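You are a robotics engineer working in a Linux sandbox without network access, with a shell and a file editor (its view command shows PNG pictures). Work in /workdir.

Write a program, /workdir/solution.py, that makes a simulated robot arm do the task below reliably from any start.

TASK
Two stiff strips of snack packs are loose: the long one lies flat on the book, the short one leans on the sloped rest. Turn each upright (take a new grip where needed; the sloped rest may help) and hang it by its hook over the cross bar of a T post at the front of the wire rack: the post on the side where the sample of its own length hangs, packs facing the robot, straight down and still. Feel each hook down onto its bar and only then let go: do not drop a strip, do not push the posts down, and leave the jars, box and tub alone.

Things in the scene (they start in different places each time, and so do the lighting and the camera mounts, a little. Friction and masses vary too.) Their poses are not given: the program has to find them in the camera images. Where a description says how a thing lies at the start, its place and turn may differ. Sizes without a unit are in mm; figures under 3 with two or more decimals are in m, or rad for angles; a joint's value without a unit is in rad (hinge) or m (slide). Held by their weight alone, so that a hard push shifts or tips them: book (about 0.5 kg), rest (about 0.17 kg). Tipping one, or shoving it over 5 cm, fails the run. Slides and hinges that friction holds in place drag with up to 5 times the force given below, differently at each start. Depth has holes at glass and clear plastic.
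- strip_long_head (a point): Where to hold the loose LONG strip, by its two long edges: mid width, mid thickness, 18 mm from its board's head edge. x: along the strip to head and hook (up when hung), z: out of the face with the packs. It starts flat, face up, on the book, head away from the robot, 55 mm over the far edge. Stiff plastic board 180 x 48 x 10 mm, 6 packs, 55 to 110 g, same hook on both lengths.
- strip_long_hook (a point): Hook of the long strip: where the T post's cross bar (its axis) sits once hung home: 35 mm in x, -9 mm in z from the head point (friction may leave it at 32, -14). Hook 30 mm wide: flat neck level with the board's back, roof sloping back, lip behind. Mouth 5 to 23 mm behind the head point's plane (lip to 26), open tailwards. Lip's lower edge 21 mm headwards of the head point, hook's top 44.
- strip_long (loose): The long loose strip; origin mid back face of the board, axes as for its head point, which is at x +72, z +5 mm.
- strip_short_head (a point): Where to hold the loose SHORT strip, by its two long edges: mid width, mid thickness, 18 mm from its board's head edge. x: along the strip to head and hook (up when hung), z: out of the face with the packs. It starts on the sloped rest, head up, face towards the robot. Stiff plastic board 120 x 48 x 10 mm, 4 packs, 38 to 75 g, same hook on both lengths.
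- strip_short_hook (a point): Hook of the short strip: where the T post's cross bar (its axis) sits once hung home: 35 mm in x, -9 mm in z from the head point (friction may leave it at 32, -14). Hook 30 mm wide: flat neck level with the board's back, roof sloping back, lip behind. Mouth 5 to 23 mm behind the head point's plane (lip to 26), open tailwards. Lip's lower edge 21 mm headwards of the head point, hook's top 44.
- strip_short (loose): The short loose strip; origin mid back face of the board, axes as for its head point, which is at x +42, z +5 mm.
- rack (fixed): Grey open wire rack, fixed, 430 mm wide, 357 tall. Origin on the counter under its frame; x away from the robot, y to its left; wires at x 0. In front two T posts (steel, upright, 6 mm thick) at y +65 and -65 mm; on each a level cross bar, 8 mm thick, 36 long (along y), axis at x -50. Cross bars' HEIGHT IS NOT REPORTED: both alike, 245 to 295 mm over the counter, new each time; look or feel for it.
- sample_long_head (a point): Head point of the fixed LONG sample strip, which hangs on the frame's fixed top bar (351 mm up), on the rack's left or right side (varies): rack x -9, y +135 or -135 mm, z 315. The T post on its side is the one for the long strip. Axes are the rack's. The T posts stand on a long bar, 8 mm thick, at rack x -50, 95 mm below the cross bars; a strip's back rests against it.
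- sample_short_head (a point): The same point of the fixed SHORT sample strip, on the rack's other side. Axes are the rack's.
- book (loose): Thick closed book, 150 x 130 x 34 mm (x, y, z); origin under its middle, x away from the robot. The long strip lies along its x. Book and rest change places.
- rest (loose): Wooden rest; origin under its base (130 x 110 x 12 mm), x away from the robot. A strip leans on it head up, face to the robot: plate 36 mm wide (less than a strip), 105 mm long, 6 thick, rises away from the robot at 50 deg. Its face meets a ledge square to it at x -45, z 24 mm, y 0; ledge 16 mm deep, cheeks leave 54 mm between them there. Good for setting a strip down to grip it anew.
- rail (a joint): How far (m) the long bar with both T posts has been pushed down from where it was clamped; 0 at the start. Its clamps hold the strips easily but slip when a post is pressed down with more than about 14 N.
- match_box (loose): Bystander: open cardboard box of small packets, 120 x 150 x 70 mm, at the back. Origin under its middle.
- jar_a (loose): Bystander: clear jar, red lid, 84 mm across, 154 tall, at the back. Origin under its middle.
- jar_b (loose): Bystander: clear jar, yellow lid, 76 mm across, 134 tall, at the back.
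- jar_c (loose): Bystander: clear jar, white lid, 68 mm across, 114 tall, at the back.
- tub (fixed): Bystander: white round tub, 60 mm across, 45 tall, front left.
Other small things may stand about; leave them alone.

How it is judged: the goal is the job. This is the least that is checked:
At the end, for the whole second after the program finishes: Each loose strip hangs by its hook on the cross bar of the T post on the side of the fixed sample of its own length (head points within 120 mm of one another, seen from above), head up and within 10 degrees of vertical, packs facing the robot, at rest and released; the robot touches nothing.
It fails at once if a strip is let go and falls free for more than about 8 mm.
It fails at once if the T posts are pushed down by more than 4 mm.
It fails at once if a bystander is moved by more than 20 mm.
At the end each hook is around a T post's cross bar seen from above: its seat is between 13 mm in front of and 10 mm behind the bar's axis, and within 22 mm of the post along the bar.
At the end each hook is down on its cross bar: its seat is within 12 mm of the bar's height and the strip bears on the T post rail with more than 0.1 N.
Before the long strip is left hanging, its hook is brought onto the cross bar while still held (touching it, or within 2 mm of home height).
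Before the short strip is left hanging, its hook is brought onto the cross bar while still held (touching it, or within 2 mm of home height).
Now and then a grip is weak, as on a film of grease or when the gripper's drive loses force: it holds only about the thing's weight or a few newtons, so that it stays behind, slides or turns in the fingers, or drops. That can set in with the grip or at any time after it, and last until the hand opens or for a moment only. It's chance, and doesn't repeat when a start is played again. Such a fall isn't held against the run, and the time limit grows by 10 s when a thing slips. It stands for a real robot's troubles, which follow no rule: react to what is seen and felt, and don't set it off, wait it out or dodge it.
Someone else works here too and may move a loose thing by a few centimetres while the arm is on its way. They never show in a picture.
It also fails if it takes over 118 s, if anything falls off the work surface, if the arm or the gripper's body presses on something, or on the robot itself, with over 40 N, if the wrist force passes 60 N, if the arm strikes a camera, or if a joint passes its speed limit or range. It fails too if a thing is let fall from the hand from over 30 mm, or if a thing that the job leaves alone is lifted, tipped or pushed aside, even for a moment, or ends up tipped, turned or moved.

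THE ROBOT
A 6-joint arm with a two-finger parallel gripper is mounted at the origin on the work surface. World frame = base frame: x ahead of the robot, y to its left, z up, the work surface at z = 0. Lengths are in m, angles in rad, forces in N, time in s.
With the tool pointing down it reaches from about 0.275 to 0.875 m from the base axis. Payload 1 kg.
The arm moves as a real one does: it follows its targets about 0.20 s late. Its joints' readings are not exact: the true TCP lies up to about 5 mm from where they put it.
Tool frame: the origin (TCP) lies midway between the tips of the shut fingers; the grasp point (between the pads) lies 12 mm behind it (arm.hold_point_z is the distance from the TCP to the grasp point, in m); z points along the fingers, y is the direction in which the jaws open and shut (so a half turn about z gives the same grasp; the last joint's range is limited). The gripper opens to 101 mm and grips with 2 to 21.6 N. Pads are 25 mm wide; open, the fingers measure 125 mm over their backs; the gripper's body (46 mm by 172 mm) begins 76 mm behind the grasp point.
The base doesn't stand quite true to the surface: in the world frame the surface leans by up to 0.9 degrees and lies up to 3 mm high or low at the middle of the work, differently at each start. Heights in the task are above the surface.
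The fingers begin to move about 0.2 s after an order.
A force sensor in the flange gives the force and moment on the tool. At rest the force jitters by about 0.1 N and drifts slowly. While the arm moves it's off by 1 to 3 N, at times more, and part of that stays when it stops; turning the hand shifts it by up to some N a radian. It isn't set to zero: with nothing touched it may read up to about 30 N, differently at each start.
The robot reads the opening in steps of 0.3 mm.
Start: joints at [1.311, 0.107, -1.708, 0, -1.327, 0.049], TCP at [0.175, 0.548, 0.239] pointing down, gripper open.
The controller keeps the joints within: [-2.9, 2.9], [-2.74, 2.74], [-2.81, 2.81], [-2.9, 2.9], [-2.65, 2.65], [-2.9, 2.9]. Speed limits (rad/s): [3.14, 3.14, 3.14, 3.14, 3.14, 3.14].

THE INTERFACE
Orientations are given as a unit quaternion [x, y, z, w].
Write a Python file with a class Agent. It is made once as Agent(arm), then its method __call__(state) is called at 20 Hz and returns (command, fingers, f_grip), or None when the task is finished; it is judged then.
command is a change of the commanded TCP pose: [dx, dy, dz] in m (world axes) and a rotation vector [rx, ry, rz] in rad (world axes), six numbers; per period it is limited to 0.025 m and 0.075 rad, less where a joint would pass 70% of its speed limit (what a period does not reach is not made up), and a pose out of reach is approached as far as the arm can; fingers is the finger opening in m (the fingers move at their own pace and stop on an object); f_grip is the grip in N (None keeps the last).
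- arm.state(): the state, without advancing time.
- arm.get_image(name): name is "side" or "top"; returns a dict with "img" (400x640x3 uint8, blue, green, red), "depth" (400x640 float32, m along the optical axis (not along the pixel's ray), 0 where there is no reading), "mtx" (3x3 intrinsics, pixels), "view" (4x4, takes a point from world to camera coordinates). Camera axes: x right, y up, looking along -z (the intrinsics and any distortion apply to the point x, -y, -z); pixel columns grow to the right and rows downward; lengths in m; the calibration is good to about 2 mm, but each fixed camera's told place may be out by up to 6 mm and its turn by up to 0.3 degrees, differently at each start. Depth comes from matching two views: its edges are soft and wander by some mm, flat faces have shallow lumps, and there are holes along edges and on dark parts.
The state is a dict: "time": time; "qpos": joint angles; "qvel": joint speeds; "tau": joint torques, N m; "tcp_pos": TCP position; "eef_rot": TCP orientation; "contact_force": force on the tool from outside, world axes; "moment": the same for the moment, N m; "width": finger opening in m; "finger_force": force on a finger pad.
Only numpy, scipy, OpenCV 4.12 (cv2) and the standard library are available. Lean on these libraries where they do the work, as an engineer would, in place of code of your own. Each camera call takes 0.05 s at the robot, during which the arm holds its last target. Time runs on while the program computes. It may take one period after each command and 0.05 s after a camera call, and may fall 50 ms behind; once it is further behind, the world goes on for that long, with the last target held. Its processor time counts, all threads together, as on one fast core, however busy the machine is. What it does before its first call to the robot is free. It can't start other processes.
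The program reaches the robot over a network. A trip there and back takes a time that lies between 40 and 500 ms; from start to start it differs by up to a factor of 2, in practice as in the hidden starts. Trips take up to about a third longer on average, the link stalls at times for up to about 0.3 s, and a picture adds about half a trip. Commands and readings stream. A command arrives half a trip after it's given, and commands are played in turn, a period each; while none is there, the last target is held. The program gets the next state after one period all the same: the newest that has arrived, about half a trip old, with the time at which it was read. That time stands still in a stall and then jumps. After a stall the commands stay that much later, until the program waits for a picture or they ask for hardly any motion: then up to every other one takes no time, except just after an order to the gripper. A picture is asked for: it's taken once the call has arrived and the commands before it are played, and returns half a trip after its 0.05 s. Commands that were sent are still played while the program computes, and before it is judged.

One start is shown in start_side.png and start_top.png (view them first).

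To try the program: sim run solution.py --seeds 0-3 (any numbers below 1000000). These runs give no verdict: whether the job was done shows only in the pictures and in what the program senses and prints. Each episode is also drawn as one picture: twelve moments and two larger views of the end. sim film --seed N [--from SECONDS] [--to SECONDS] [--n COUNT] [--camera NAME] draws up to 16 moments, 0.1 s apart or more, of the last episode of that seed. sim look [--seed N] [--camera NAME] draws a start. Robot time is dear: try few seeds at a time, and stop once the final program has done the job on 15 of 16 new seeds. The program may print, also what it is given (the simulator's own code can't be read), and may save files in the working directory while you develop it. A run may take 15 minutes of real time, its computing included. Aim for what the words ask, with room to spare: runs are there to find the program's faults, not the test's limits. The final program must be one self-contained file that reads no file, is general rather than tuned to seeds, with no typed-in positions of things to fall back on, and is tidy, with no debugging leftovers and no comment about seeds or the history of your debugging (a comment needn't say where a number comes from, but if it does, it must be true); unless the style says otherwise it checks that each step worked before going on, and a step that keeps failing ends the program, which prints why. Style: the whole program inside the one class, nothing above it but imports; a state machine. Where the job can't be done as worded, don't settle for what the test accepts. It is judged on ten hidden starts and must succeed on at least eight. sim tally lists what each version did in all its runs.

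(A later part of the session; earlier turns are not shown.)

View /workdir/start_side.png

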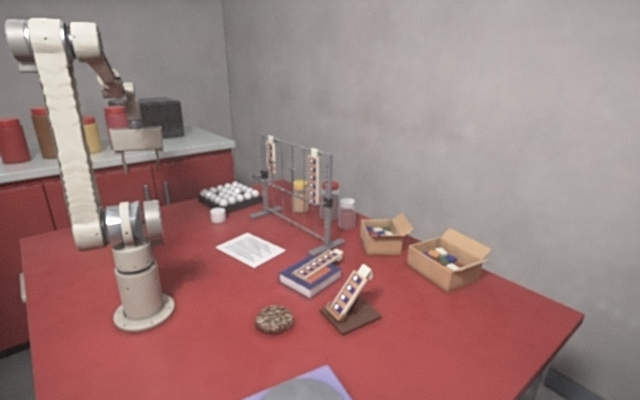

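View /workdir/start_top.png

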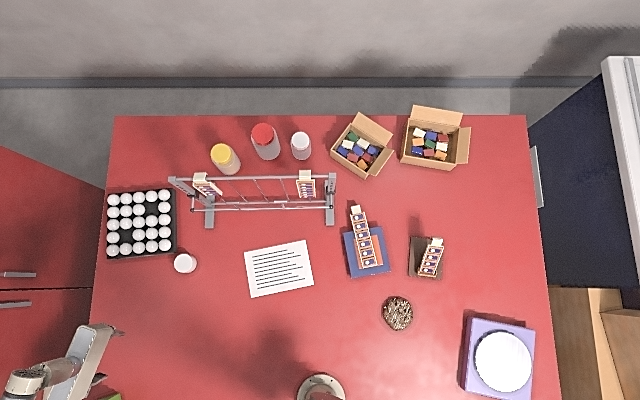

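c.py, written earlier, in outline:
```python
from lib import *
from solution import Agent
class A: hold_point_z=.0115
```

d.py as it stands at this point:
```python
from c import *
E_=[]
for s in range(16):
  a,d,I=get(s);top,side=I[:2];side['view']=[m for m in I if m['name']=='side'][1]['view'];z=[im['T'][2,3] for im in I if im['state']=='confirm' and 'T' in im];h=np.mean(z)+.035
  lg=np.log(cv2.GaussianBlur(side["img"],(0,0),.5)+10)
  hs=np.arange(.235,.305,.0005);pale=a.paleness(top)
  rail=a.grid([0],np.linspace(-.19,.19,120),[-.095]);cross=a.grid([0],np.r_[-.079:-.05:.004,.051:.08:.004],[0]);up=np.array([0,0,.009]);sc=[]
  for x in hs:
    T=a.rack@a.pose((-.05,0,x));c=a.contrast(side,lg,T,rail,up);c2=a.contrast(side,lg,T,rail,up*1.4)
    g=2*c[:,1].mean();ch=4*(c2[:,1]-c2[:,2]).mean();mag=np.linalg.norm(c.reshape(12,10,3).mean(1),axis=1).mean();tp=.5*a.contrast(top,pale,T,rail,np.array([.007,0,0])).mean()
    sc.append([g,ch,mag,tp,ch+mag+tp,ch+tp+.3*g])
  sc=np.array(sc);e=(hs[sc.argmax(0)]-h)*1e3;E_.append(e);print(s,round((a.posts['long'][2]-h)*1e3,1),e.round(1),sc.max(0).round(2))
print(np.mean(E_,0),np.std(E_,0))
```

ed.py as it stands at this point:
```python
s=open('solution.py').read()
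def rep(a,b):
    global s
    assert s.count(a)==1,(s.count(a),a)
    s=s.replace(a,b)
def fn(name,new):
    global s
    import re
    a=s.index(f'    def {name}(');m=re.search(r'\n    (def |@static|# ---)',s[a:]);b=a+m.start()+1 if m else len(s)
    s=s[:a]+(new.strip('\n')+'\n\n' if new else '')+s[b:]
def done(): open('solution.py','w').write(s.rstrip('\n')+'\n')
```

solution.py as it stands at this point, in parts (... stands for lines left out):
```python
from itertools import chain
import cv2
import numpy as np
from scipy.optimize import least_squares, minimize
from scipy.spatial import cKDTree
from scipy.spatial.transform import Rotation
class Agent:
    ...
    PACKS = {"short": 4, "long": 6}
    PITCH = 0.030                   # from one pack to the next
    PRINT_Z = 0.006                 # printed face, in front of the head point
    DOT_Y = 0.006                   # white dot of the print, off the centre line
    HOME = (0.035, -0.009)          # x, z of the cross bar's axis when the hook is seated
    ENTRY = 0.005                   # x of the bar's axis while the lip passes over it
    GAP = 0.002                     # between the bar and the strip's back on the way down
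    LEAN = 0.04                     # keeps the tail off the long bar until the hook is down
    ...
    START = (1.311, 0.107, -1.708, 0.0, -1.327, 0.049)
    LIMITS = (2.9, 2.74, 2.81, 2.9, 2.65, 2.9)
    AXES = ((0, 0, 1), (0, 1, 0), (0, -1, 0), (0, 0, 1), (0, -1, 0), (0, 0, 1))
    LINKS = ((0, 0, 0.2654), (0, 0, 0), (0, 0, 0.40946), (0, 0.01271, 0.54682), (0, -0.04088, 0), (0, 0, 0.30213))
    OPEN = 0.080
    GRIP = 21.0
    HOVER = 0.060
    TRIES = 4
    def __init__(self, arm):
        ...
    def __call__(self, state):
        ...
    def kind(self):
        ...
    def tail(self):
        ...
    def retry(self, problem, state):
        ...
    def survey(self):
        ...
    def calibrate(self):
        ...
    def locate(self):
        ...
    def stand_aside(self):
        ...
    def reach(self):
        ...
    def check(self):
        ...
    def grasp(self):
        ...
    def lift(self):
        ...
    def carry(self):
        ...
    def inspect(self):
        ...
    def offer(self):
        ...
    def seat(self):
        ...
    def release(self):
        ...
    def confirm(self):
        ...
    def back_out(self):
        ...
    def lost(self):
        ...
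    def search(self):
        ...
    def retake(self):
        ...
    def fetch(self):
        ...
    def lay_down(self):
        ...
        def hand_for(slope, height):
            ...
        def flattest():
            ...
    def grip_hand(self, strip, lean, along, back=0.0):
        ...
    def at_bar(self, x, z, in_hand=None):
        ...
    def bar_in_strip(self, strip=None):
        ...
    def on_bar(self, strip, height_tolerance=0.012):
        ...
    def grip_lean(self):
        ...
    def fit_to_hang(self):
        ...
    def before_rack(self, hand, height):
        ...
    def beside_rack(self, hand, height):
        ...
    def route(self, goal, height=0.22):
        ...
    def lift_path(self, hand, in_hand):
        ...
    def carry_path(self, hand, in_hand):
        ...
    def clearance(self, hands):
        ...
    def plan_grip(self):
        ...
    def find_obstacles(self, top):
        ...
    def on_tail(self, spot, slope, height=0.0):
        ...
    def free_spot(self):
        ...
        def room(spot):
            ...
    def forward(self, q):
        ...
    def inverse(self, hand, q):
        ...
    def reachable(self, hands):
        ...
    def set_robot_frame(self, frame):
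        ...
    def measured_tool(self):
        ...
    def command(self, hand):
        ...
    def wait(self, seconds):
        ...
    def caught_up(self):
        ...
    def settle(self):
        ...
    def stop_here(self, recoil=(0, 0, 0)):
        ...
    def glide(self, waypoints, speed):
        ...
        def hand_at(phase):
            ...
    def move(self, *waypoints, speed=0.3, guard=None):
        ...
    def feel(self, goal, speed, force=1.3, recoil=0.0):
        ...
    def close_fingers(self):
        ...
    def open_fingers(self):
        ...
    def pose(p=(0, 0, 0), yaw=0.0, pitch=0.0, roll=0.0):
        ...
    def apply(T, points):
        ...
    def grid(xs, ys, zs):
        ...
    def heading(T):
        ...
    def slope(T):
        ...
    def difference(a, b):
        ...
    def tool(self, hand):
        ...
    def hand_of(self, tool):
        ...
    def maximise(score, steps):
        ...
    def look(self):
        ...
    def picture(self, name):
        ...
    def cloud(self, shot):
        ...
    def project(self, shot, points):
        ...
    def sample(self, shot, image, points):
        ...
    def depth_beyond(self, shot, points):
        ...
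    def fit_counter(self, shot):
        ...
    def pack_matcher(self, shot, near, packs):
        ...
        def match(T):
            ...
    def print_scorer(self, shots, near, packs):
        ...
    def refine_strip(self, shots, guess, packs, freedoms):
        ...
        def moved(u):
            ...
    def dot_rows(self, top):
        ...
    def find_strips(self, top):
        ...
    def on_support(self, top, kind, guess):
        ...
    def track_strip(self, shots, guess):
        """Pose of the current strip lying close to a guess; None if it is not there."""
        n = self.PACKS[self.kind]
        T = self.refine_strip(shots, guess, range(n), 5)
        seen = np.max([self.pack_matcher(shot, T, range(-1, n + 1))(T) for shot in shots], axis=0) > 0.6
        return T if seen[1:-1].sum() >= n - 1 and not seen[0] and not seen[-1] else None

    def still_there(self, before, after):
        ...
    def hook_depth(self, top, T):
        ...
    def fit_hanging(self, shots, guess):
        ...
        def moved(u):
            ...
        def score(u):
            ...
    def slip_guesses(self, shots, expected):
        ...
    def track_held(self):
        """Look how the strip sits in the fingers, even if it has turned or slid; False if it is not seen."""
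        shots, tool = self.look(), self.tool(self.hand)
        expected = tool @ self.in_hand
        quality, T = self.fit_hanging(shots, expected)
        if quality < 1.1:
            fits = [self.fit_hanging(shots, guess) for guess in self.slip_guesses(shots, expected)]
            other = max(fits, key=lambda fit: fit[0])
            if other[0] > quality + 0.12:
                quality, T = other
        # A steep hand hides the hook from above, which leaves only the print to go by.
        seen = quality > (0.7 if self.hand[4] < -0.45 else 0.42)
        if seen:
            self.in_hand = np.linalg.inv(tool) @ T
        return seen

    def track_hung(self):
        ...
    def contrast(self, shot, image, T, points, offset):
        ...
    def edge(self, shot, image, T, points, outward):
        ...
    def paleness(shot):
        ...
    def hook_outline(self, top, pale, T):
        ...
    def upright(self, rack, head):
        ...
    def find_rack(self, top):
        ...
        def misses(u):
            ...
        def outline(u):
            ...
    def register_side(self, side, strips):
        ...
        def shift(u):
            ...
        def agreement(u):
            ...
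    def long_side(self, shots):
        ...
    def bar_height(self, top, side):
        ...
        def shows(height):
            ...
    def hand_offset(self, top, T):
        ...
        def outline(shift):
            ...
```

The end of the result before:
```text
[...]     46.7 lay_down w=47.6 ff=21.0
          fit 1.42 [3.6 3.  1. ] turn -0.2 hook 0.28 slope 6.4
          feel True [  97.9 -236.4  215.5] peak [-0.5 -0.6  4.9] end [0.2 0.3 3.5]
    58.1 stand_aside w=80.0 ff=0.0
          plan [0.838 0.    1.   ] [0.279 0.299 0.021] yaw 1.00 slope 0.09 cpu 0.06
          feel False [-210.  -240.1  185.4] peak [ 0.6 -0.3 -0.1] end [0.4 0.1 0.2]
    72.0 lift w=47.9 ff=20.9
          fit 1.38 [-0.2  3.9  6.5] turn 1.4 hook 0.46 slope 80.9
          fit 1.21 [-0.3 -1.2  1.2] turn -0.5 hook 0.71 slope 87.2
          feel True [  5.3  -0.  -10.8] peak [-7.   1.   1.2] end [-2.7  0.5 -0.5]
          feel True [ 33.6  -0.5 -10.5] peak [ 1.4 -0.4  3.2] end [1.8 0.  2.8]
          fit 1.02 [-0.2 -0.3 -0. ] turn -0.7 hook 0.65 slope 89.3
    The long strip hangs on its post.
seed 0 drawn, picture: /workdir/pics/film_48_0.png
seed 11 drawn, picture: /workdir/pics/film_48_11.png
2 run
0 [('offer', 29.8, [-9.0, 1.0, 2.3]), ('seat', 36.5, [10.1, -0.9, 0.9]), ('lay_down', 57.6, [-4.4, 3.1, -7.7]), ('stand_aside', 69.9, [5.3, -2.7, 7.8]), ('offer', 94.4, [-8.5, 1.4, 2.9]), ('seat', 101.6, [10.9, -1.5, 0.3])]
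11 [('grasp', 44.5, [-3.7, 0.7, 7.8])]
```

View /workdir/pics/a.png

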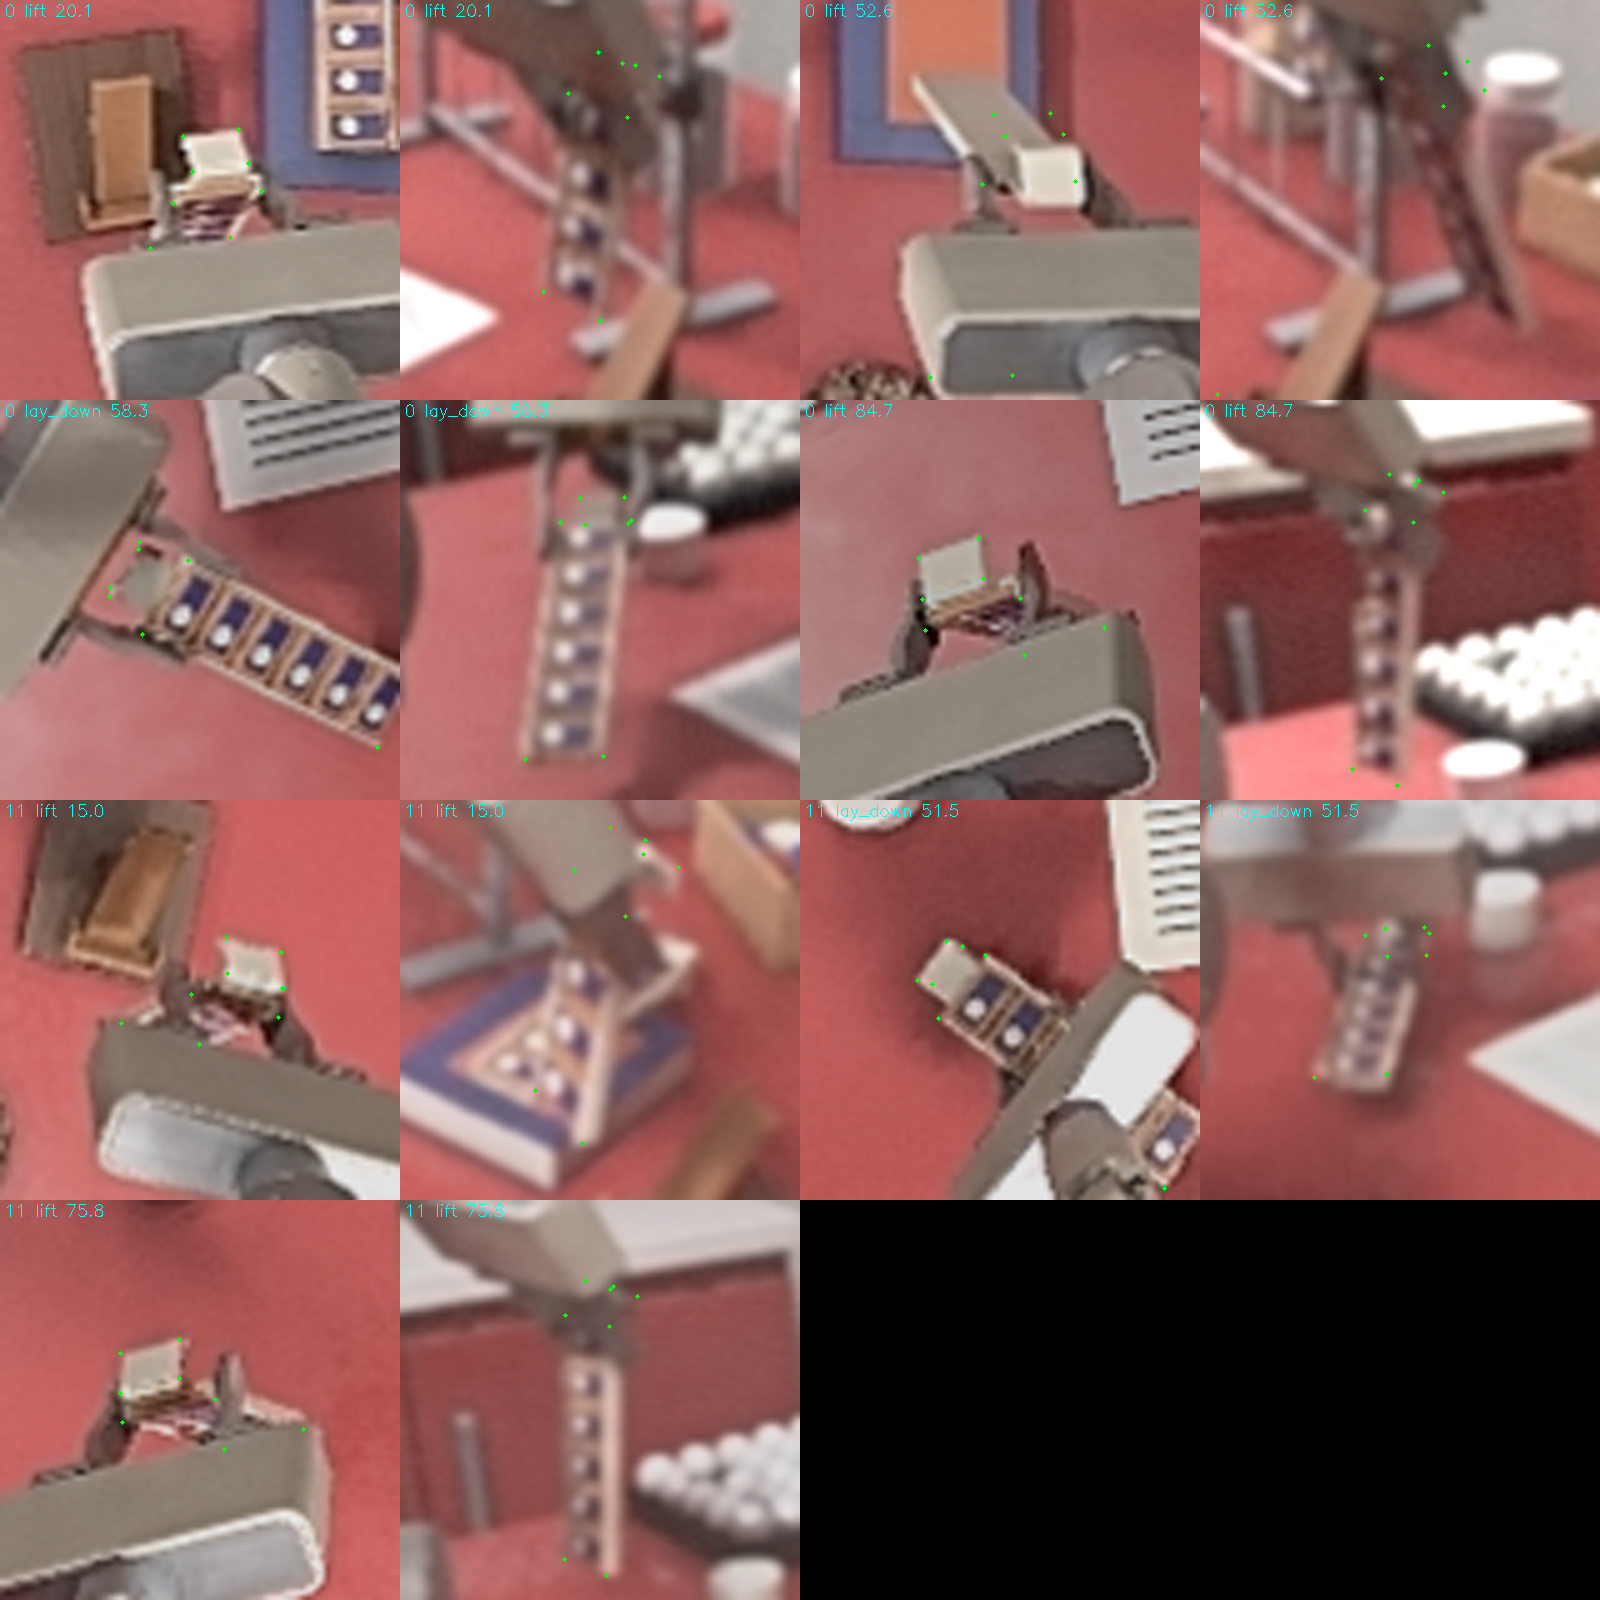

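```bash
cd /workdir; head -14 o.txt; cat > d.py <<'E'
from c import *
for s in range(16):
  a,d,I=get(s)
  for i,im in enumerate(I):
    if im['state']=='locate' and im['name']=='top':
      a.todo=[im['kind']];sh=I[i:i+2];g=a.find_strips(im).get(a.kind)
      if g is None: print(s,a.kind,None);continue
      T=a.track_strip(sh,g)
      print(s,a.kind,'guess %.3f %.2f'%(g[2,3],a.slope(g)),T is not None and ('fit %.3f %.2f'%(T[2,3],a.slope(T)),[a.pack_matcher(x,T,range(a.PACKS[a.kind]))(T).mean().round(2).item().__round__(2) for x in sh]))
E
OMP_NUM_THREADS=1 python3 d.py
```

```text
seed 0: ran (106.38 s, 1.14 s of it while the program computed)
  peaks (forces smoothed over 0.04 s; joint_speed as a share of its limit): {'wrist_N': 9.17, 'joint_speed': 0.48}
  printed:
    FN data/r_1799217138202716.pkl
          offset [0.007 0.003 0.01 ] rack [0.614 0.166] -0.12 [-0.05  -0.065  0.276]
    4.2 locate w=99.9 ff=0.0
          plan [0.838 0.    1.   ] [ 0.495 -0.137  0.105] yaw 0.11 slope 0.88 cpu 0.05
    short strip: the grip did not take; trying again.
    17.7 lift w=47.9 ff=21.0
          fit 1.45 [-0.1 -1.8  2. ] turn 0.7 hook 0.72 slope 80.2
    23.4 inspect w=47.9 ff=21.0
          fit 1.19 [2.3 0.4 2.8] turn -1.1 hook 0.50 slope 86.6
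          feel True [  5.1  -0.1 -13.4] peak [-8.8  1.2  2.4] end [-8.8  1.2  2.4]
          feel False [ 28.   0. -11.] peak [0.9 0.1 0.9] end [-0.   0.1  0.3]
0 short guess 0.104 0.88 ('fit 0.105 0.88', [0.85, 0.77])
0 long guess 0.038 0.15 ('fit 0.037 0.18', [0.89, 0.23])
0 long guess 0.029 0.20 ('fit 0.022 0.10', [0.9, 0.52])
1 short guess 0.106 0.89 ('fit 0.106 0.88', [0.84, 0.82])
1 long guess 0.042 0.17 ('fit 0.038 -0.00', [0.85, 0.75])
1 long guess 0.023 -0.11 ('fit 0.029 -0.08', [0.9, 0.77])
2 short guess 0.103 0.86 ('fit 0.105 0.86', [0.86, 0.79])
2 long guess 0.036 -0.01 ('fit 0.039 -0.00', [0.9, 0.77])
2 long None
2 long guess 0.057 0.18 ('fit 0.040 0.00', [0.9, 0.76])
3 short guess 0.101 0.87 ('fit 0.106 0.87', [0.82, 0.78])
3 long guess 0.035 -0.05 ('fit 0.038 -0.01', [0.89, 0.29])
4 short guess 0.108 0.88 ('fit 0.106 0.87', [0.8, 0.86])
4 long guess 0.039 0.11 ('fit 0.038 -0.01', [0.84, 0.76])
5 short guess 0.101 0.87 ('fit 0.105 0.88', [0.85, 0.77])
5 long guess 0.037 0.03 ('fit 0.039 -0.00', [0.9, 0.8])
6 short guess 0.096 0.89 ('fit 0.105 0.88', [0.79, 0.76])
6 long guess 0.023 -0.12 ('fit 0.038 -0.01', [0.89, 0.83])
7 short guess 0.109 0.89 ('fit 0.105 0.87', [0.83, 0.75])
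7 long guess 0.039 0.02 ('fit 0.037 -0.01', [0.89, 0.45])
8 short None
8 short guess 0.108 0.88 ('fit 0.105 0.87', [0.84, 0.82])
8 long guess 0.033 -0.05 ('fit 0.039 -0.00', [0.85, 0.82])
9 short guess 0.103 0.89 ('fit 0.106 0.88', [0.84, 0.83])
9 long guess 0.041 0.01 ('fit 0.038 -0.01', [0.9, 0.75])
10 short guess 0.106 0.87 ('fit 0.105 0.86', [0.84, 0.72])
10 long guess 0.043 0.06 ('fit 0.039 -0.00', [0.88, 0.82])
11 short guess 0.103 0.87 ('fit 0.106 0.88', [0.8, 0.84])
11 long guess 0.046 0.05 ('fit 0.038 -0.01', [0.87, 0.79])
11 long guess 0.016 -0.01 ('fit 0.021 0.09', [0.86, 0.75])
12 short guess 0.101 0.85 ('fit 0.106 0.87', [0.83, 0.84])
12 long guess 0.039 0.02 ('fit 0.038 -0.01', [0.88, 0.68])
13 short guess 0.107 0.87 ('fit 0.106 0.87', [0.85, 0.83])
13 long guess 0.038 0.02 ('fit 0.038 -0.00', [0.9, 0.74])
14 short guess 0.105 0.88 ('fit 0.105 0.87', [0.76, 0.77])
14 long guess 0.038 -0.02 ('fit 0.038 -0.01', [0.87, 0.7])
15 short guess 0.106 0.86 ('fit 0.105 0.87', [0.8, 0.82])
15 long guess 0.064 0.19 ('fit 0.038 -0.01', [0.85, 0.64])
```

```bash
cd /workdir; python3 - <<'E'
from ed import *
rep('''        T = self.refine_strip(shots, guess, range(n), 5)
''','''        # The top camera's guess is weakest in slope and in distance, so search those first.
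        to_middle = self.pose((-self.PITCH * (n - 1) / 2, 0, 0))
        middle = guess @ to_middle
        ray = middle[:3, 3] - np.linalg.inv(shots[0]["view"])[:3, 3]
        tilted = [middle @ self.pose(pitch=angle) @ np.linalg.inv(to_middle) for angle in np.linspace(-0.28, 0.28, 15)]
        guess = max((self.pose(ray * part) @ T for part in np.linspace(-0.021, 0.021, 17) for T in tilted),
                    key=self.print_scorer(shots, guess, range(n)))
        T = self.refine_strip(shots, guess, range(n), 5)
''')
rep("        if quality < 1.1:\n","        if quality < 1.1 or np.linalg.norm((T - expected)[:3, 3]) > 0.011:\n")
done()
E
OMP_NUM_THREADS=1 python3 d.py | grep -E "^(0|1|3|7|11|15) "; sed -n 1,500p solution.py; awk 'length>120{print NR": "length}' solution.py
```

```text
0 short guess 0.104 0.88 ('fit 0.105 0.88', [0.84, 0.77])
0 long guess 0.038 0.15 ('fit 0.039 -0.00', [0.89, 0.78])
0 long guess 0.029 0.20 ('fit 0.039 0.21', [0.91, 0.45])
1 short guess 0.106 0.89 ('fit 0.106 0.88', [0.84, 0.82])
1 long guess 0.042 0.17 ('fit 0.038 -0.00', [0.87, 0.75])
1 long guess 0.023 -0.11 ('fit 0.029 -0.08', [0.9, 0.77])
3 short guess 0.101 0.87 ('fit 0.106 0.87', [0.82, 0.78])
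3 long guess 0.035 -0.05 ('fit 0.023 -0.00', [0.87, 0.5])
7 short guess 0.109 0.89 ('fit 0.105 0.87', [0.83, 0.75])
7 long guess 0.039 0.02 ('fit 0.038 -0.01', [0.89, 0.45])
11 short guess 0.103 0.87 ('fit 0.106 0.88', [0.8, 0.84])
11 long guess 0.046 0.05 ('fit 0.038 -0.01', [0.87, 0.79])
11 long guess 0.016 -0.01 ('fit 0.021 0.09', [0.86, 0.75])
15 short guess 0.106 0.86 ('fit 0.105 0.87', [0.8, 0.82])
15 long guess 0.064 0.19 ('fit 0.038 -0.01', [0.85, 0.64])
from itertools import chain

import cv2
import numpy as np
from scipy.optimize import least_squares, minimize
from scipy.spatial import cKDTree
from scipy.spatial.transform import Rotation


class Agent:
    """Hangs the two loose snack strips on their T posts.

    A state machine: each state is a generator that yields one command a period and returns
    the next state (None ends the program). When all goes well the order is

        survey, calibrate, then for each strip
        locate, reach, check, grasp, lift, carry, inspect, offer, seat, release, confirm.

    A strip is gripped by its long edges with the hand leaning towards the hook, so that it
    can be turned upright in one grip. If there is no room for that, or it has shifted too far
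    in the fingers, it is laid on the counter and gripped anew.

    Poses are 4x4 matrices in the counter frame (z = 0 on the work surface as the top camera
    sees it). A strip's frame is at its head point. The jaws always open horizontally, so a
    "hand" is the five numbers x, y, z, yaw, pitch of the grasp point (pitch 0: fingers down).
    """

    # Strips
    PACKS = {"short": 4, "long": 6}
    PITCH = 0.030                   # from one pack to the next
    PRINT_Z = 0.006                 # printed face, in front of the head point
    DOT_Y = 0.006                   # white dot of the print, off the centre line
    HOME = (0.035, -0.009)          # x, z of the cross bar's axis when the hook is seated
    ENTRY = 0.005                   # x of the bar's axis while the lip passes over it
    GAP = 0.002                     # between the bar and the strip's back on the way down
    LEAN = 0.04                     # keeps the tail off the long bar until the hook is down

    # Arm
    START = (1.311, 0.107, -1.708, 0.0, -1.327, 0.049)
    LIMITS = (2.9, 2.74, 2.81, 2.9, 2.65, 2.9)
    AXES = ((0, 0, 1), (0, 1, 0), (0, -1, 0), (0, 0, 1), (0, -1, 0), (0, 0, 1))
    LINKS = ((0, 0, 0.2654), (0, 0, 0), (0, 0, 0.40946), (0, 0.01271, 0.54682), (0, -0.04088, 0), (0, 0, 0.30213))
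    OPEN = 0.080
    GRIP = 21.0
    HOVER = 0.060
    TRIES = 4

    def __init__(self, arm):
        self.arm = arm
        self.now = None
        self.forces = []
        self.joints = np.array(self.START)
        self.commanded = self.forward(self.joints)[0]
        self.fingers, self.grip, self.holding = 0.1, self.GRIP, False
        self.correction = {}        # per camera: counter frame to the world as that camera has it
        self.to_robot = None        # counter frame to the world as the joints have it
        self.hand = None            # the commanded hand
        self.rack = None
        self.posts = {}             # per strip: middle of its cross bar in the rack's frame
        self.obstacles = None
        self.todo = ["short", "long"]
        self.strip = None           # pose of the current strip before it is picked up
        self.located_in = None      # the pictures that gave that pose
        self.in_hand = None         # its pose in the tool frame afterwards
        self.plan = None
        self.failures = {}
        self.state = self.survey()

    def __call__(self, state):
        if self.now is None or state["time"] > self.now["time"]:
            self.forces = self.forces[-7:] + [np.array(state["contact_force"])]
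        self.now = state
        if self.holding and state["width"] < 0.02:
            self.state = self.lost()
        while True:
            try:
                return next(self.state), self.fingers, self.grip
            except StopIteration as done:
                if done.value is None:
                    return None
                self.state = done.value()

    @property
    def kind(self):
        return self.todo[0]

    @property
    def tail(self):
        """From the current strip's head point to its tail edge."""
        return self.PITCH * self.PACKS[self.kind] - 0.018

    def retry(self, problem, state):
        """The state that deals with a problem, or None once that problem keeps coming back."""
        key = (self.kind, problem)
        self.failures[key] = self.failures.get(key, 0) + 1
        if self.failures[key] >= self.TRIES:
            print(f"Stopping at the {self.kind} strip: {problem}, {self.TRIES} times.")
            return None
        print(f"{self.kind} strip: {problem}; trying again.")
        return state

    # -------------------------------------------------------------------- states

    def survey(self):
        """Find the counter, the rack and each strip's cross bar, with the arm out of the way."""
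        yield from self.wait(0.05)
        top, side = self.look()
        self.set_robot_frame(self.correction["top"])
        self.rack = self.find_rack(top)
        if self.rack is None:
            return self.retry("the rack is not seen", self.survey)
        strips = {kind: self.on_support(top, kind, T) for kind, T in self.find_strips(top).items()}
        if not strips:
            return self.retry("no strip is seen", self.survey)
        self.register_side(side, strips)
        y, height = 0.065 * self.long_side([top, side]), self.bar_height(top, side)
        self.posts = {"long": (-0.05, y, height), "short": (-0.05, -y, height)}
        return self.calibrate

    def calibrate(self):
        """Show the hand to the top camera, to tie what it sees to what the joints say."""
        yield from self.move((0.37, 0.28, 0.25, 0.5, -0.3), (0.41, -0.07, 0.21, 0, -0.75))
        yield from self.settle()
        offset = self.hand_offset(self.picture("top"), self.measured_tool())
        if offset is None:
            return self.retry("the hand is not seen", self.calibrate)
        frame = self.to_robot @ self.pose(-offset)
        # Depth is about as uncertain as the counter's nominal height, so meet half way.
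        frame[2, 3] -= 0.4 * self.apply(frame, (0.5, 0, 0))[2]
        self.set_robot_frame(frame)
        return self.locate

    def locate(self):
        """Find the current strip and whatever stands around it."""
        yield from self.settle()
        shots = self.located_in = self.look()
        guess = self.find_strips(shots[0]).get(self.kind)
        self.strip = None if guess is None else self.track_strip(shots, guess)
        unseen = "it is not seen lying face up"
        if self.strip is None:
            return self.retry(unseen, self.stand_aside)
        self.failures.pop((self.kind, unseen), None)
        self.obstacles = self.find_obstacles(shots[0])
        return self.reach

    def stand_aside(self):
        """Take the arm to the side of the counter where it hides least of what it was just working on."""
        left, far_left, right = np.array([(0.40, 0.14, 0.25, 0.2, -0.5), (0.15, 0.45, 0.25, 1.0, 0),
                                          (0.38, -0.15, 0.30, -0.2, -0.3)])
        if np.linalg.norm((self.hand - left)[:3]) < 0.01:
            goal = far_left
        else:
            goal = left if self.hand[1] < -0.05 else right
        yield from self.move(*self.route(goal))
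        return self.locate

    def reach(self):
        """Choose a grip and hover before it."""
        self.plan = self.plan_grip()
        if self.plan is None:
            return self.retry("there is no room to grip it", self.stand_aside)
        self.fingers = self.OPEN
        yield from self.move(*self.route(self.grip_hand(self.strip, *self.plan[:2], self.HOVER)))
        return self.check

    def check(self):
        """See that the strip is still where it was found."""
        yield from self.settle()
        if not self.still_there(self.located_in, self.look()):
            return self.retry("it has been moved", self.stand_aside)
        return self.grasp

    def grasp(self):
        """Close the fingers on the strip's long edges."""
        lean, along, can_hang = self.plan
        hover, goal = self.hand, self.grip_hand(self.strip, lean, along)
        # Where the fingertips may meet the book or the counter, they feel their way.
        short_by = 0.016 if not can_hang else max(0.0, 0.027 - goal[2])
        blocked = yield from self.move(goal + (0, 0, short_by, 0, 0), speed=0.04, guard=5.0)
        if short_by and not blocked:
            yield from self.feel(goal, speed=0.005, recoil=0.0015)
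        if not blocked and (yield from self.close_fingers()):
            self.in_hand = np.linalg.inv(self.tool(self.hand)) @ self.strip
            return self.lift if can_hang else self.fetch
        yield from self.open_fingers()
        yield from self.move(hover, speed=0.08)
        return self.retry("the grip did not take", self.check)

    def lift(self):
        """Raise the strip while turning it nearly upright, and see that it has come along."""
        clear, *out = self.lift_path(self.hand, self.in_hand)
        yield from self.move(clear, speed=0.05)
        yield from self.move(*out, speed=0.18)
        yield from self.settle()
        self.track_held()
        return self.carry if self.fit_to_hang() else self.retry("it has slipped too far to be hung", self.lay_down)

    def carry(self):
        """Bring the strip upright in front of its post."""
        yield from self.move(*self.carry_path(self.hand, self.in_hand), speed=0.2)
        return self.inspect

    def inspect(self):
        """Measure how the strip sits in the fingers, until it is upright before its post."""
        yield from self.settle()
        lean = self.grip_lean()
        if not self.track_held():
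            return self.retry("it is not seen in the hand", self.inspect)
        if not self.fit_to_hang():
            return self.retry("it has slipped too far to be hung", self.lay_down)
        yield from self.move(self.at_bar(self.ENTRY, -0.05), speed=0.06)
        if abs(self.grip_lean() - lean) > 0.1:
            return self.retry("it has turned in the fingers", self.inspect)
        return self.offer

    def offer(self):
        """Pass the lip over the cross bar and feel for the bar with the strip's back."""
        if (yield from self.move(self.at_bar(self.ENTRY, -0.016), speed=0.03, guard=3.0)):
            return self.retry("it met something before the bar", self.back_out)
        if (yield from self.feel(self.at_bar(self.ENTRY, -0.003), speed=0.0035, recoil=self.GAP)):
            error = self.bar_in_strip()[2] + self.GAP - self.HOME[1]
            self.in_hand = self.in_hand @ self.pose((0, 0, np.clip(error, -0.004, 0.006)))
            return self.seat
        # A weak grip gives way before the bar can be felt, so see where the strip is.
        if self.track_held():
            x, _, z = self.bar_in_strip()
            if abs(z - self.HOME[1]) < 0.005 and x < self.HOME[0] + 0.005:
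                return self.seat
        return self.retry("the bar was not felt behind it", self.back_out)

    def seat(self):
        """Lower the hook until the cross bar is felt to carry it."""
        x, z = self.HOME[0], self.HOME[1] - self.GAP
        start = self.bar_in_strip()[0]
        yield from self.move(self.at_bar(start, z), speed=0.02)
        yield from self.settle()
        felt = yield from self.feel(self.at_bar(max(start, x - 0.007), z), speed=0.009, force=2.0)
        if not felt:
            felt = yield from self.feel(self.at_bar(x + 0.012, z), speed=0.003)
        if felt and self.bar_in_strip()[0] > x - 0.010:
            return self.release
        # A weak grip slides before the bar can be felt, and leaves the hook on it.
        if not felt and self.track_held() and self.on_bar(self.tool(self.hand) @ self.in_hand, 0.006):
            return self.release
        return self.retry("the hook did not come down on the bar", self.back_out)

    def release(self):
        """Let go and draw the hand straight back."""
        yield from self.open_fingers()
        yield from self.move(self.hand + np.r_[self.rack[:3, :3] @ (-0.08, 0, 0.02), 0, 0], speed=0.08)
        return self.confirm

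    def confirm(self):
        """See that the strip hangs on its bar."""
        yield from self.settle()
        if not self.on_bar(self.track_hung()):
            return self.retry("it is not seen hanging", self.search)
        print(f"The {self.todo.pop(0)} strip hangs on its post.")
        return self.locate if self.todo else None

    def back_out(self):
        """Lift the hook clear of the bar and return in front of the post."""
        x, _, z = self.bar_in_strip()
        yield from self.move(self.at_bar(min(x, 0), z), speed=0.02, guard=5.0)
        yield from self.move(self.at_bar(min(x, 0), -0.05), speed=0.025, guard=5.0)
        return self.inspect

    def lost(self):
        """The fingers have shut on nothing."""
        yield from self.open_fingers()
        if self.apply(np.linalg.inv(self.rack), self.hand[:3])[0] > -0.12:
            yield from self.move(self.hand + np.r_[self.rack[:3, :3] @ (-0.07, 0, 0.05), 0, 0], speed=0.1)
        return self.retry("it slipped out of the fingers", self.search)

    def search(self):
        """Decide whether a strip that got away has caught on its bar or lies somewhere."""
        yield from self.settle()
        self.strip = self.track_hung()
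        return self.retake if self.on_bar(self.strip) else self.stand_aside

    def retake(self):
        """Grip a strip that has caught on its bar and ease it up, to seat it by feel."""
        yield from self.move(self.grip_hand(self.strip, 0.85, 0, self.HOVER), speed=0.1)
        hover = self.hand
        blocked = yield from self.move(self.grip_hand(self.strip, 0.85, 0), speed=0.02, guard=3.0)
        if not blocked and (yield from self.close_fingers()):
            self.in_hand = np.linalg.inv(self.tool(self.hand)) @ self.strip
            yield from self.move(self.hand + (0, 0, 0.008, 0, 0), speed=0.02)
            return self.seat
        yield from self.open_fingers()
        yield from self.move(hover, speed=0.06)
        return self.retry("the grip on the post missed", self.search)

    def fetch(self):
        """Lift a strip out of a tight place."""
        yield from self.move(self.hand + (0, 0, 0.03, 0, 0), speed=0.05)
        return self.lay_down

    def lay_down(self):
        """Lay the strip face up on a free part of the counter, tail first, for a new grip."""
        spot = self.free_spot()
        resting = np.arcsin(0.021 / (self.tail + 0.021))

        def hand_for(slope, height):
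            return self.hand_of(self.on_tail(spot, slope, height) @ np.linalg.inv(self.in_hand))

        def flattest():
            return max(resting, self.grip_lean() - 0.85)
        yield from self.move(*self.route(hand_for(flattest(), 0.04), self.tail + 0.135), speed=0.25)
        yield from self.settle()
        self.track_held()
        slope = flattest()
        yield from self.move(hand_for(slope, 0.007), speed=0.04, guard=5.0)
        yield from self.settle()
        yield from self.feel(hand_for(slope, -0.005), speed=0.005)
        if slope > resting + 0.03:
            # With the tail down and a light grip the strip pivots between the pads.
            self.grip = 4.0
            pitch = self.hand[4]
            arc = [np.r_[hand_for(a, 0)[:4], pitch] for a in np.linspace(slope, resting + 0.02, 10)[1:]]
            yield from self.move(*arc, speed=0.06, guard=8.0)
            yield from self.settle()
        yield from self.open_fingers()
        yield from self.move(self.hand + (0, 0, 0.06, 0, 0), speed=0.1)
        return self.stand_aside

    # ------------------------------------------------------------------ planning

    def grip_hand(self, strip, lean, along, back=0.0):
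        """Hand leaning hookwards by `lean`, `along` the strip from its head point, `back` from gripping."""
        grasp = strip @ self.pose((along, 0, 0), pitch=lean) @ self.pose((0, 0, back))
        return np.r_[grasp[:3, 3], self.heading(strip), lean - self.slope(strip)]

    def at_bar(self, x, z, in_hand=None):
        """Hand that holds the strip upright with the cross bar's axis at x, z of the strip's frame."""
        strip = self.upright(self.rack, self.posts[self.kind]) @ self.pose(pitch=self.LEAN) @ self.pose((-x, 0, -z))
        return self.hand_of(strip @ np.linalg.inv(self.in_hand if in_hand is None else in_hand))

    def bar_in_strip(self, strip=None):
        """Middle of the cross bar in the frame of a strip, by default the one in the hand."""
        if strip is None:
            strip = self.tool(self.hand) @ self.in_hand
        return self.apply(np.linalg.inv(strip) @ self.rack, self.posts[self.kind])

    def on_bar(self, strip, height_tolerance=0.012):
        """Whether a strip was seen, and is upright with its hook at home."""
        if strip is None:
            return False
        off = abs(self.bar_in_strip(strip) - (self.HOME[0], 0, self.HOME[1] - self.GAP))
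        return (off < (height_tolerance, 0.014, 0.008)).all() and abs(self.slope(strip) - np.pi / 2) < 0.15

    def grip_lean(self):
        """How far the hand leans from the held strip's normal towards its hook."""
        return self.slope(self.pose(roll=np.pi) @ self.in_hand)

    def fit_to_hang(self):
        """Whether the fingers are still on the board, at an angle that the arm and the rack allow."""
        path = [self.hand, *self.carry_path(self.hand, self.in_hand), self.at_bar(*self.HOME)]
        return self.now["width"] > 0.044 and self.grip_lean() < 1.4 and self.reachable(path)

    def before_rack(self, hand, height):
        """The hand at the given height, drawn back to where it can pass in front of the rack."""
        x, y, _ = self.apply(np.linalg.inv(self.rack), hand[:3])
        return np.r_[self.apply(self.rack, (min(x, -0.15), y, height)), hand[3:]]

    def beside_rack(self, hand, height):
        """The hand at the given height, stepped aside if it is close to the rack's right upright."""
        x, y, _ = self.apply(np.linalg.inv(self.rack), hand[:3])
        if x > -0.15 and y < -0.25:
            y = min(y, -0.35)
        return np.r_[self.apply(self.rack, (x, y, height)), hand[3:]]

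    def route(self, goal, height=0.22):
        """Waypoints to a goal, over the things on the counter and around the rack."""
        ends = []
        for hand in (self.hand, goal):
            cruise = self.before_rack(self.beside_rack(hand, 0), max(hand[2], height))
            cruise[4] = np.clip(cruise[4], -0.5, 0)
            ends.append([self.beside_rack(hand, min(hand[2] + 0.04, cruise[2])), cruise])
        return ends[0] + ends[1][::-1] + [goal]

    def lift_path(self, hand, in_hand):
        """Waypoints that take a strip from where it lay to the height at which it is carried."""
        aside = self.beside_rack(hand, hand[2] + 0.06)
        out = self.before_rack(aside, self.tail + 0.135)
        out[3:] = np.clip(hand[3], -0.3, 0.3), max(self.at_bar(*self.HOME, in_hand)[4], -0.55)
        return [hand + (0, 0, 0.03, 0, 0), aside, out]

    def carry_path(self, hand, in_hand):
        """Waypoints from there to the front of the post."""
        goal = self.at_bar(self.ENTRY, -0.05, in_hand)
        out, across = (self.before_rack(end, max(end[2], self.tail + 0.135)) for end in (hand, goal))
        out[4] = across[4] = max(goal[4], -0.55)
        return [out, across, goal]

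    def clearance(self, hands):
        """Least gap between the hand's body or the wrist and the obstacles, along a path."""
        boxes = (((0, 0, -0.131), (0.023, 0.086, 0.044)), ((0, 0, -0.22), (0.03, 0.03, 0.05)),
                 ((0, 0, -0.30), (0.06, 0.09, 0.04)))
        gap = np.inf
        for a, b in zip(hands, hands[1:]):
            for hand in np.linspace(a, b, 5):
                points = self.apply(np.linalg.inv(self.tool(hand)), self.obstacles)
                for centre, half in boxes:
                    gap = min(gap, np.linalg.norm(np.maximum(abs(points - centre) - half, 0), axis=1).min())
        return gap

    def plan_grip(self):
        """(lean, place along the strip, whether it can be hung so) of the best grip that has room."""
        hanging = [(lean, 0.0, True) for lean in np.radians([48, 42, 55, 36, 30, 25])]
        fetching = [(lean, along, False) for along in (-0.045, -0.07) for lean in (0.0, -0.3)]
        for grips, margin in ((hanging, 0.018), (hanging, 0.011), (fetching, 0.018), (fetching, 0.008)):
            for lean, along, can_hang in grips:
                hand = self.grip_hand(self.strip, lean, along)
                in_hand = np.linalg.inv(self.tool(hand)) @ self.strip
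                path = self.route(self.grip_hand(self.strip, lean, along, self.HOVER)) + [hand]
                lift = self.lift_path(hand, in_hand) if can_hang else []
                carry = self.carry_path(lift[-1], in_hand) if can_hang else []
                if self.clearance(path[2:] + lift) > margin and self.reachable([self.hand] + path + lift + carry):
                    return lean, along, can_hang
        return None

    def find_obstacles(self, top):
        """Points on the things around the current strip: the rack from its known shape, the rest from depth."""
        p = self.cloud(top)[::2, ::2]
        # Only the arm and the rack are this tall, and depth smears around them.
        p = p[cv2.dilate(np.uint8(p[..., 2] > 0.18), np.ones((9, 9))) == 0]
        p = p[(p[:, 2] > 0.013) & (p[:, 0] > 0.1) & (np.hypot(p[:, 0], p[:, 1]) < 1.0)]
        from_strip = abs(self.apply(np.linalg.inv(self.strip), p) - (0.022 - self.tail / 2, 0, 0))
        p = p[(from_strip > (self.tail / 2 + 0.035, 0.036, 0.03)).any(1)]
        ends, across = [-0.22, -0.19, 0.19, 0.22], np.linspace(-0.215, 0.215, 30)
        bar = self.posts[self.kind][2]
        rack = np.vstack([self.grid([-0.01, 0.01], ends, np.linspace(0, 0.357, 30)),
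                          self.grid(np.linspace(-0.08, 0.08, 12), ends, [0.008]),
                          self.grid(np.linspace(-0.057, 0, 6), ends, [bar - 0.105, bar - 0.085]),
                          self.grid([-0.054], across, [bar - 0.095]), self.grid([-0.015], across, [0.03, 0.25, 0.357])])
        return np.vstack([p, self.apply(self.rack, rack)])

    def on_tail(self, spot, slope, height=0.0):
        """Pose of the strip with its tail's edge over a spot (x, y, heading) of the counter."""
        return self.pose((*spot[:2], height), spot[2], -slope) @ self.pose((self.tail, 0, 0.005))

    def free_spot(self):
        """The spot of bare counter with most room for the strip and for the hand that grips it anew."""
        top = self.located_in[0]
        tree = cKDTree(self.obstacles[:, :2])
        footprint = self.grid(np.linspace(-self.tail, 0.05, 12), [-0.03, 0, 0.03], [0])

        def room(spot):
            strip = self.on_tail(spot, 0.1)
            points = self.apply(strip, footprint)
            _, green, red = self.sample(top, top["img"], points).T
            hands = [self.grip_hand(strip, 0.85, 0, back) for back in (0, self.HOVER)]
            return (min(tree.query(points[:, :2])[0].min(), self.clearance(hands), 0.05)
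                    - 0.03 * np.mean(green > 0.85 * red) - 0.01 * abs(spot[1]) - 0.004 * spot[2])
        heads = self.grid([0.28, 0.32, 0.36], np.arange(-0.1, 0.36, 0.05), [0, 0.5, 1.0])
        heads = heads[np.hypot(heads[:, 0], heads[:, 1]) > 0.355]
        return max(((x - self.tail * np.cos(a), y - self.tail * np.sin(a), a) for x, y, a in heads), key=room)

    # -------------------------------------------------------------------- motion

    def forward(self, q):
        """Tool pose in the robot's frame, and its Jacobian."""
        R, p, axes, origins = np.eye(3), np.zeros(3), [], []
        turns = Rotation.from_rotvec(q[:, None] * self.AXES).as_matrix()
        for link, axis, turn in zip(self.LINKS, self.AXES, turns):
            p = p + R @ link
            R = R @ turn
            axes.append(R @ axis)
            origins.append(p)
        T = np.eye(4)
        T[:3, :3], T[:3, 3] = R * (-1, -1, 1), p
        return T, np.hstack([np.cross(axes, p - np.array(origins)), axes]).T

    def inverse(self, hand, q):
        """Joint angles near q for a hand, and how far they miss it."""
        goal = self.to_robot @ self.tool(hand)
        for _ in range(8):
            T, J = self.forward(q)
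            error = self.difference(goal, T)
            if abs(error).max() < 1e-3:
                break
            q = q + np.clip(np.linalg.solve(J.T @ J + 1e-5 * np.eye(6), J.T @ error), -0.4, 0.4)
        return q, abs(error).max()

    def reachable(self, hands):
        """Whether a path from the present hand keeps off the joint limits and the singularities."""
        q = self.joints
        for a, b in zip(hands, hands[1:]):
            for hand in np.linspace(a, b, 6)[1:]:
                q, miss = self.inverse(hand, q)
                if miss > 0.002 or (abs(q) + 0.08 > self.LIMITS).any() or q[2] > -0.45 or q[4] > -0.25:
                    return False
        return True

    def set_robot_frame(self, frame):
        self.to_robot = frame
        self.hand = self.hand_of(np.linalg.inv(frame) @ self.commanded)

    def measured_tool(self):
```

```bash
cd /workdir; python3 - <<'E'
from ed import *
fn('track_strip','''
    def place_strip(self, shots, guess):
        """Full pose of the current strip from the top camera's guess; None if it does not hold up."""
        n, top = self.PACKS[self.kind], shots[0]
        print_seen = self.print_scorer(shots, guess, range(n))
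        spine = self.grid(np.linspace(0.015 - self.tail, 0, 8 * n), [-0.008, 0, 0.008], [self.PRINT_Z])

        def score(T):
            halves = np.nan_to_num(self.depth_beyond(top, self.apply(T, spine))).reshape(2, -1)
            return print_seen(T) - 0.04 * np.sum(np.minimum((np.median(halves, axis=1) / 0.008) ** 2, 9))
        # The guess is weakest in slope and in distance, so search those first.
        to_middle = self.pose((-self.PITCH * (n - 1) / 2, 0, 0))
        middle = guess @ to_middle
        ray = middle[:3, 3] - np.linalg.inv(top["view"])[:3, 3]
        tilted = [middle @ self.pose(pitch=angle) @ np.linalg.inv(to_middle) for angle in np.linspace(-0.28, 0.28, 15)]
        guess = max((self.pose(ray * part) @ T for part in np.linspace(-0.021, 0.021, 17) for T in tilted), key=score)
        T = self.refine_strip(shots, guess, range(n), 5)
        seen = np.max([self.pack_matcher(shot, T, range(-1, n + 1))(T) for shot in shots], axis=0) > 0.6
        return T if seen[1:-1].sum() >= n - 1 and not seen[0] and not seen[-1] else None
''')
rep("self.track_strip(","self.place_strip(")
rep("so meet half way.","so meet about half way.")
rep("speed=0.04, guard=5.0)\n        yield from self.settle()\n","speed=0.04, guard=5.0)\n")
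rep("guard=8.0)\n            yield from self.settle()\n","guard=8.0)\n")
rep("        self.track_held()\n        return self.carry","        self.track_held()           # if it is hidden here, inspect looks again\n        return self.carry")
rep("        self.in_hand = None         # its pose in the tool frame afterwards","        self.in_hand = None         # the strip's pose in the tool frame once it is held")
done()
E
sed -i 's/track_strip/place_strip/' d.py; OMP_NUM_THREADS=1 python3 d.py
```

```text
0 short guess 0.104 0.88 ('fit 0.105 0.88', [0.85, 0.77])
0 long guess 0.038 0.15 ('fit 0.039 -0.00', [0.89, 0.78])
0 long guess 0.029 0.20 ('fit 0.023 0.11', [0.9, 0.51])
1 short guess 0.106 0.89 ('fit 0.106 0.88', [0.84, 0.82])
1 long guess 0.042 0.17 ('fit 0.038 -0.00', [0.87, 0.75])
1 long guess 0.023 -0.11 ('fit 0.029 -0.08', [0.9, 0.77])
2 short guess 0.103 0.86 ('fit 0.105 0.86', [0.86, 0.79])
2 long guess 0.036 -0.01 ('fit 0.039 -0.00', [0.9, 0.77])
2 long None
2 long guess 0.057 0.18 ('fit 0.040 0.00', [0.9, 0.76])
3 short guess 0.101 0.87 ('fit 0.106 0.87', [0.82, 0.78])
3 long guess 0.035 -0.05 ('fit 0.038 -0.01', [0.89, 0.29])
4 short guess 0.108 0.88 ('fit 0.106 0.87', [0.8, 0.87])
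4 long guess 0.039 0.11 ('fit 0.038 -0.01', [0.84, 0.76])
5 short guess 0.101 0.87 ('fit 0.105 0.88', [0.85, 0.77])
5 long guess 0.037 0.03 ('fit 0.039 -0.00', [0.9, 0.8])
6 short guess 0.096 0.89 ('fit 0.105 0.88', [0.79, 0.76])
6 long guess 0.023 -0.12 ('fit 0.038 -0.01', [0.89, 0.83])
7 short guess 0.109 0.89 ('fit 0.105 0.87', [0.83, 0.75])
7 long guess 0.039 0.02 ('fit 0.038 -0.01', [0.89, 0.45])
8 short None
8 short guess 0.108 0.88 ('fit 0.106 0.87', [0.84, 0.82])
8 long guess 0.033 -0.05 ('fit 0.038 -0.00', [0.85, 0.82])
9 short guess 0.103 0.89 ('fit 0.106 0.88', [0.84, 0.83])
9 long guess 0.041 0.01 ('fit 0.038 -0.01', [0.9, 0.75])
10 short guess 0.106 0.87 ('fit 0.105 0.86', [0.84, 0.72])
10 long guess 0.043 0.06 ('fit 0.039 -0.00', [0.88, 0.82])
11 short guess 0.103 0.87 ('fit 0.106 0.88', [0.8, 0.84])
11 long guess 0.046 0.05 ('fit 0.038 -0.01', [0.87, 0.79])
11 long guess 0.016 -0.01 ('fit 0.021 0.09', [0.86, 0.75])
12 short guess 0.101 0.85 ('fit 0.106 0.87', [0.83, 0.84])
12 long guess 0.039 0.02 ('fit 0.038 -0.01', [0.88, 0.68])
13 short guess 0.107 0.87 ('fit 0.106 0.87', [0.85, 0.83])
13 long guess 0.038 0.02 ('fit 0.038 -0.00', [0.9, 0.74])
14 short guess 0.105 0.88 ('fit 0.105 0.87', [0.76, 0.77])
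14 long guess 0.038 -0.02 ('fit 0.038 -0.01', [0.87, 0.7])
15 short guess 0.106 0.86 ('fit 0.105 0.87', [0.8, 0.82])
15 long guess 0.064 0.19 ('fit 0.038 -0.01', [0.85, 0.64])
```

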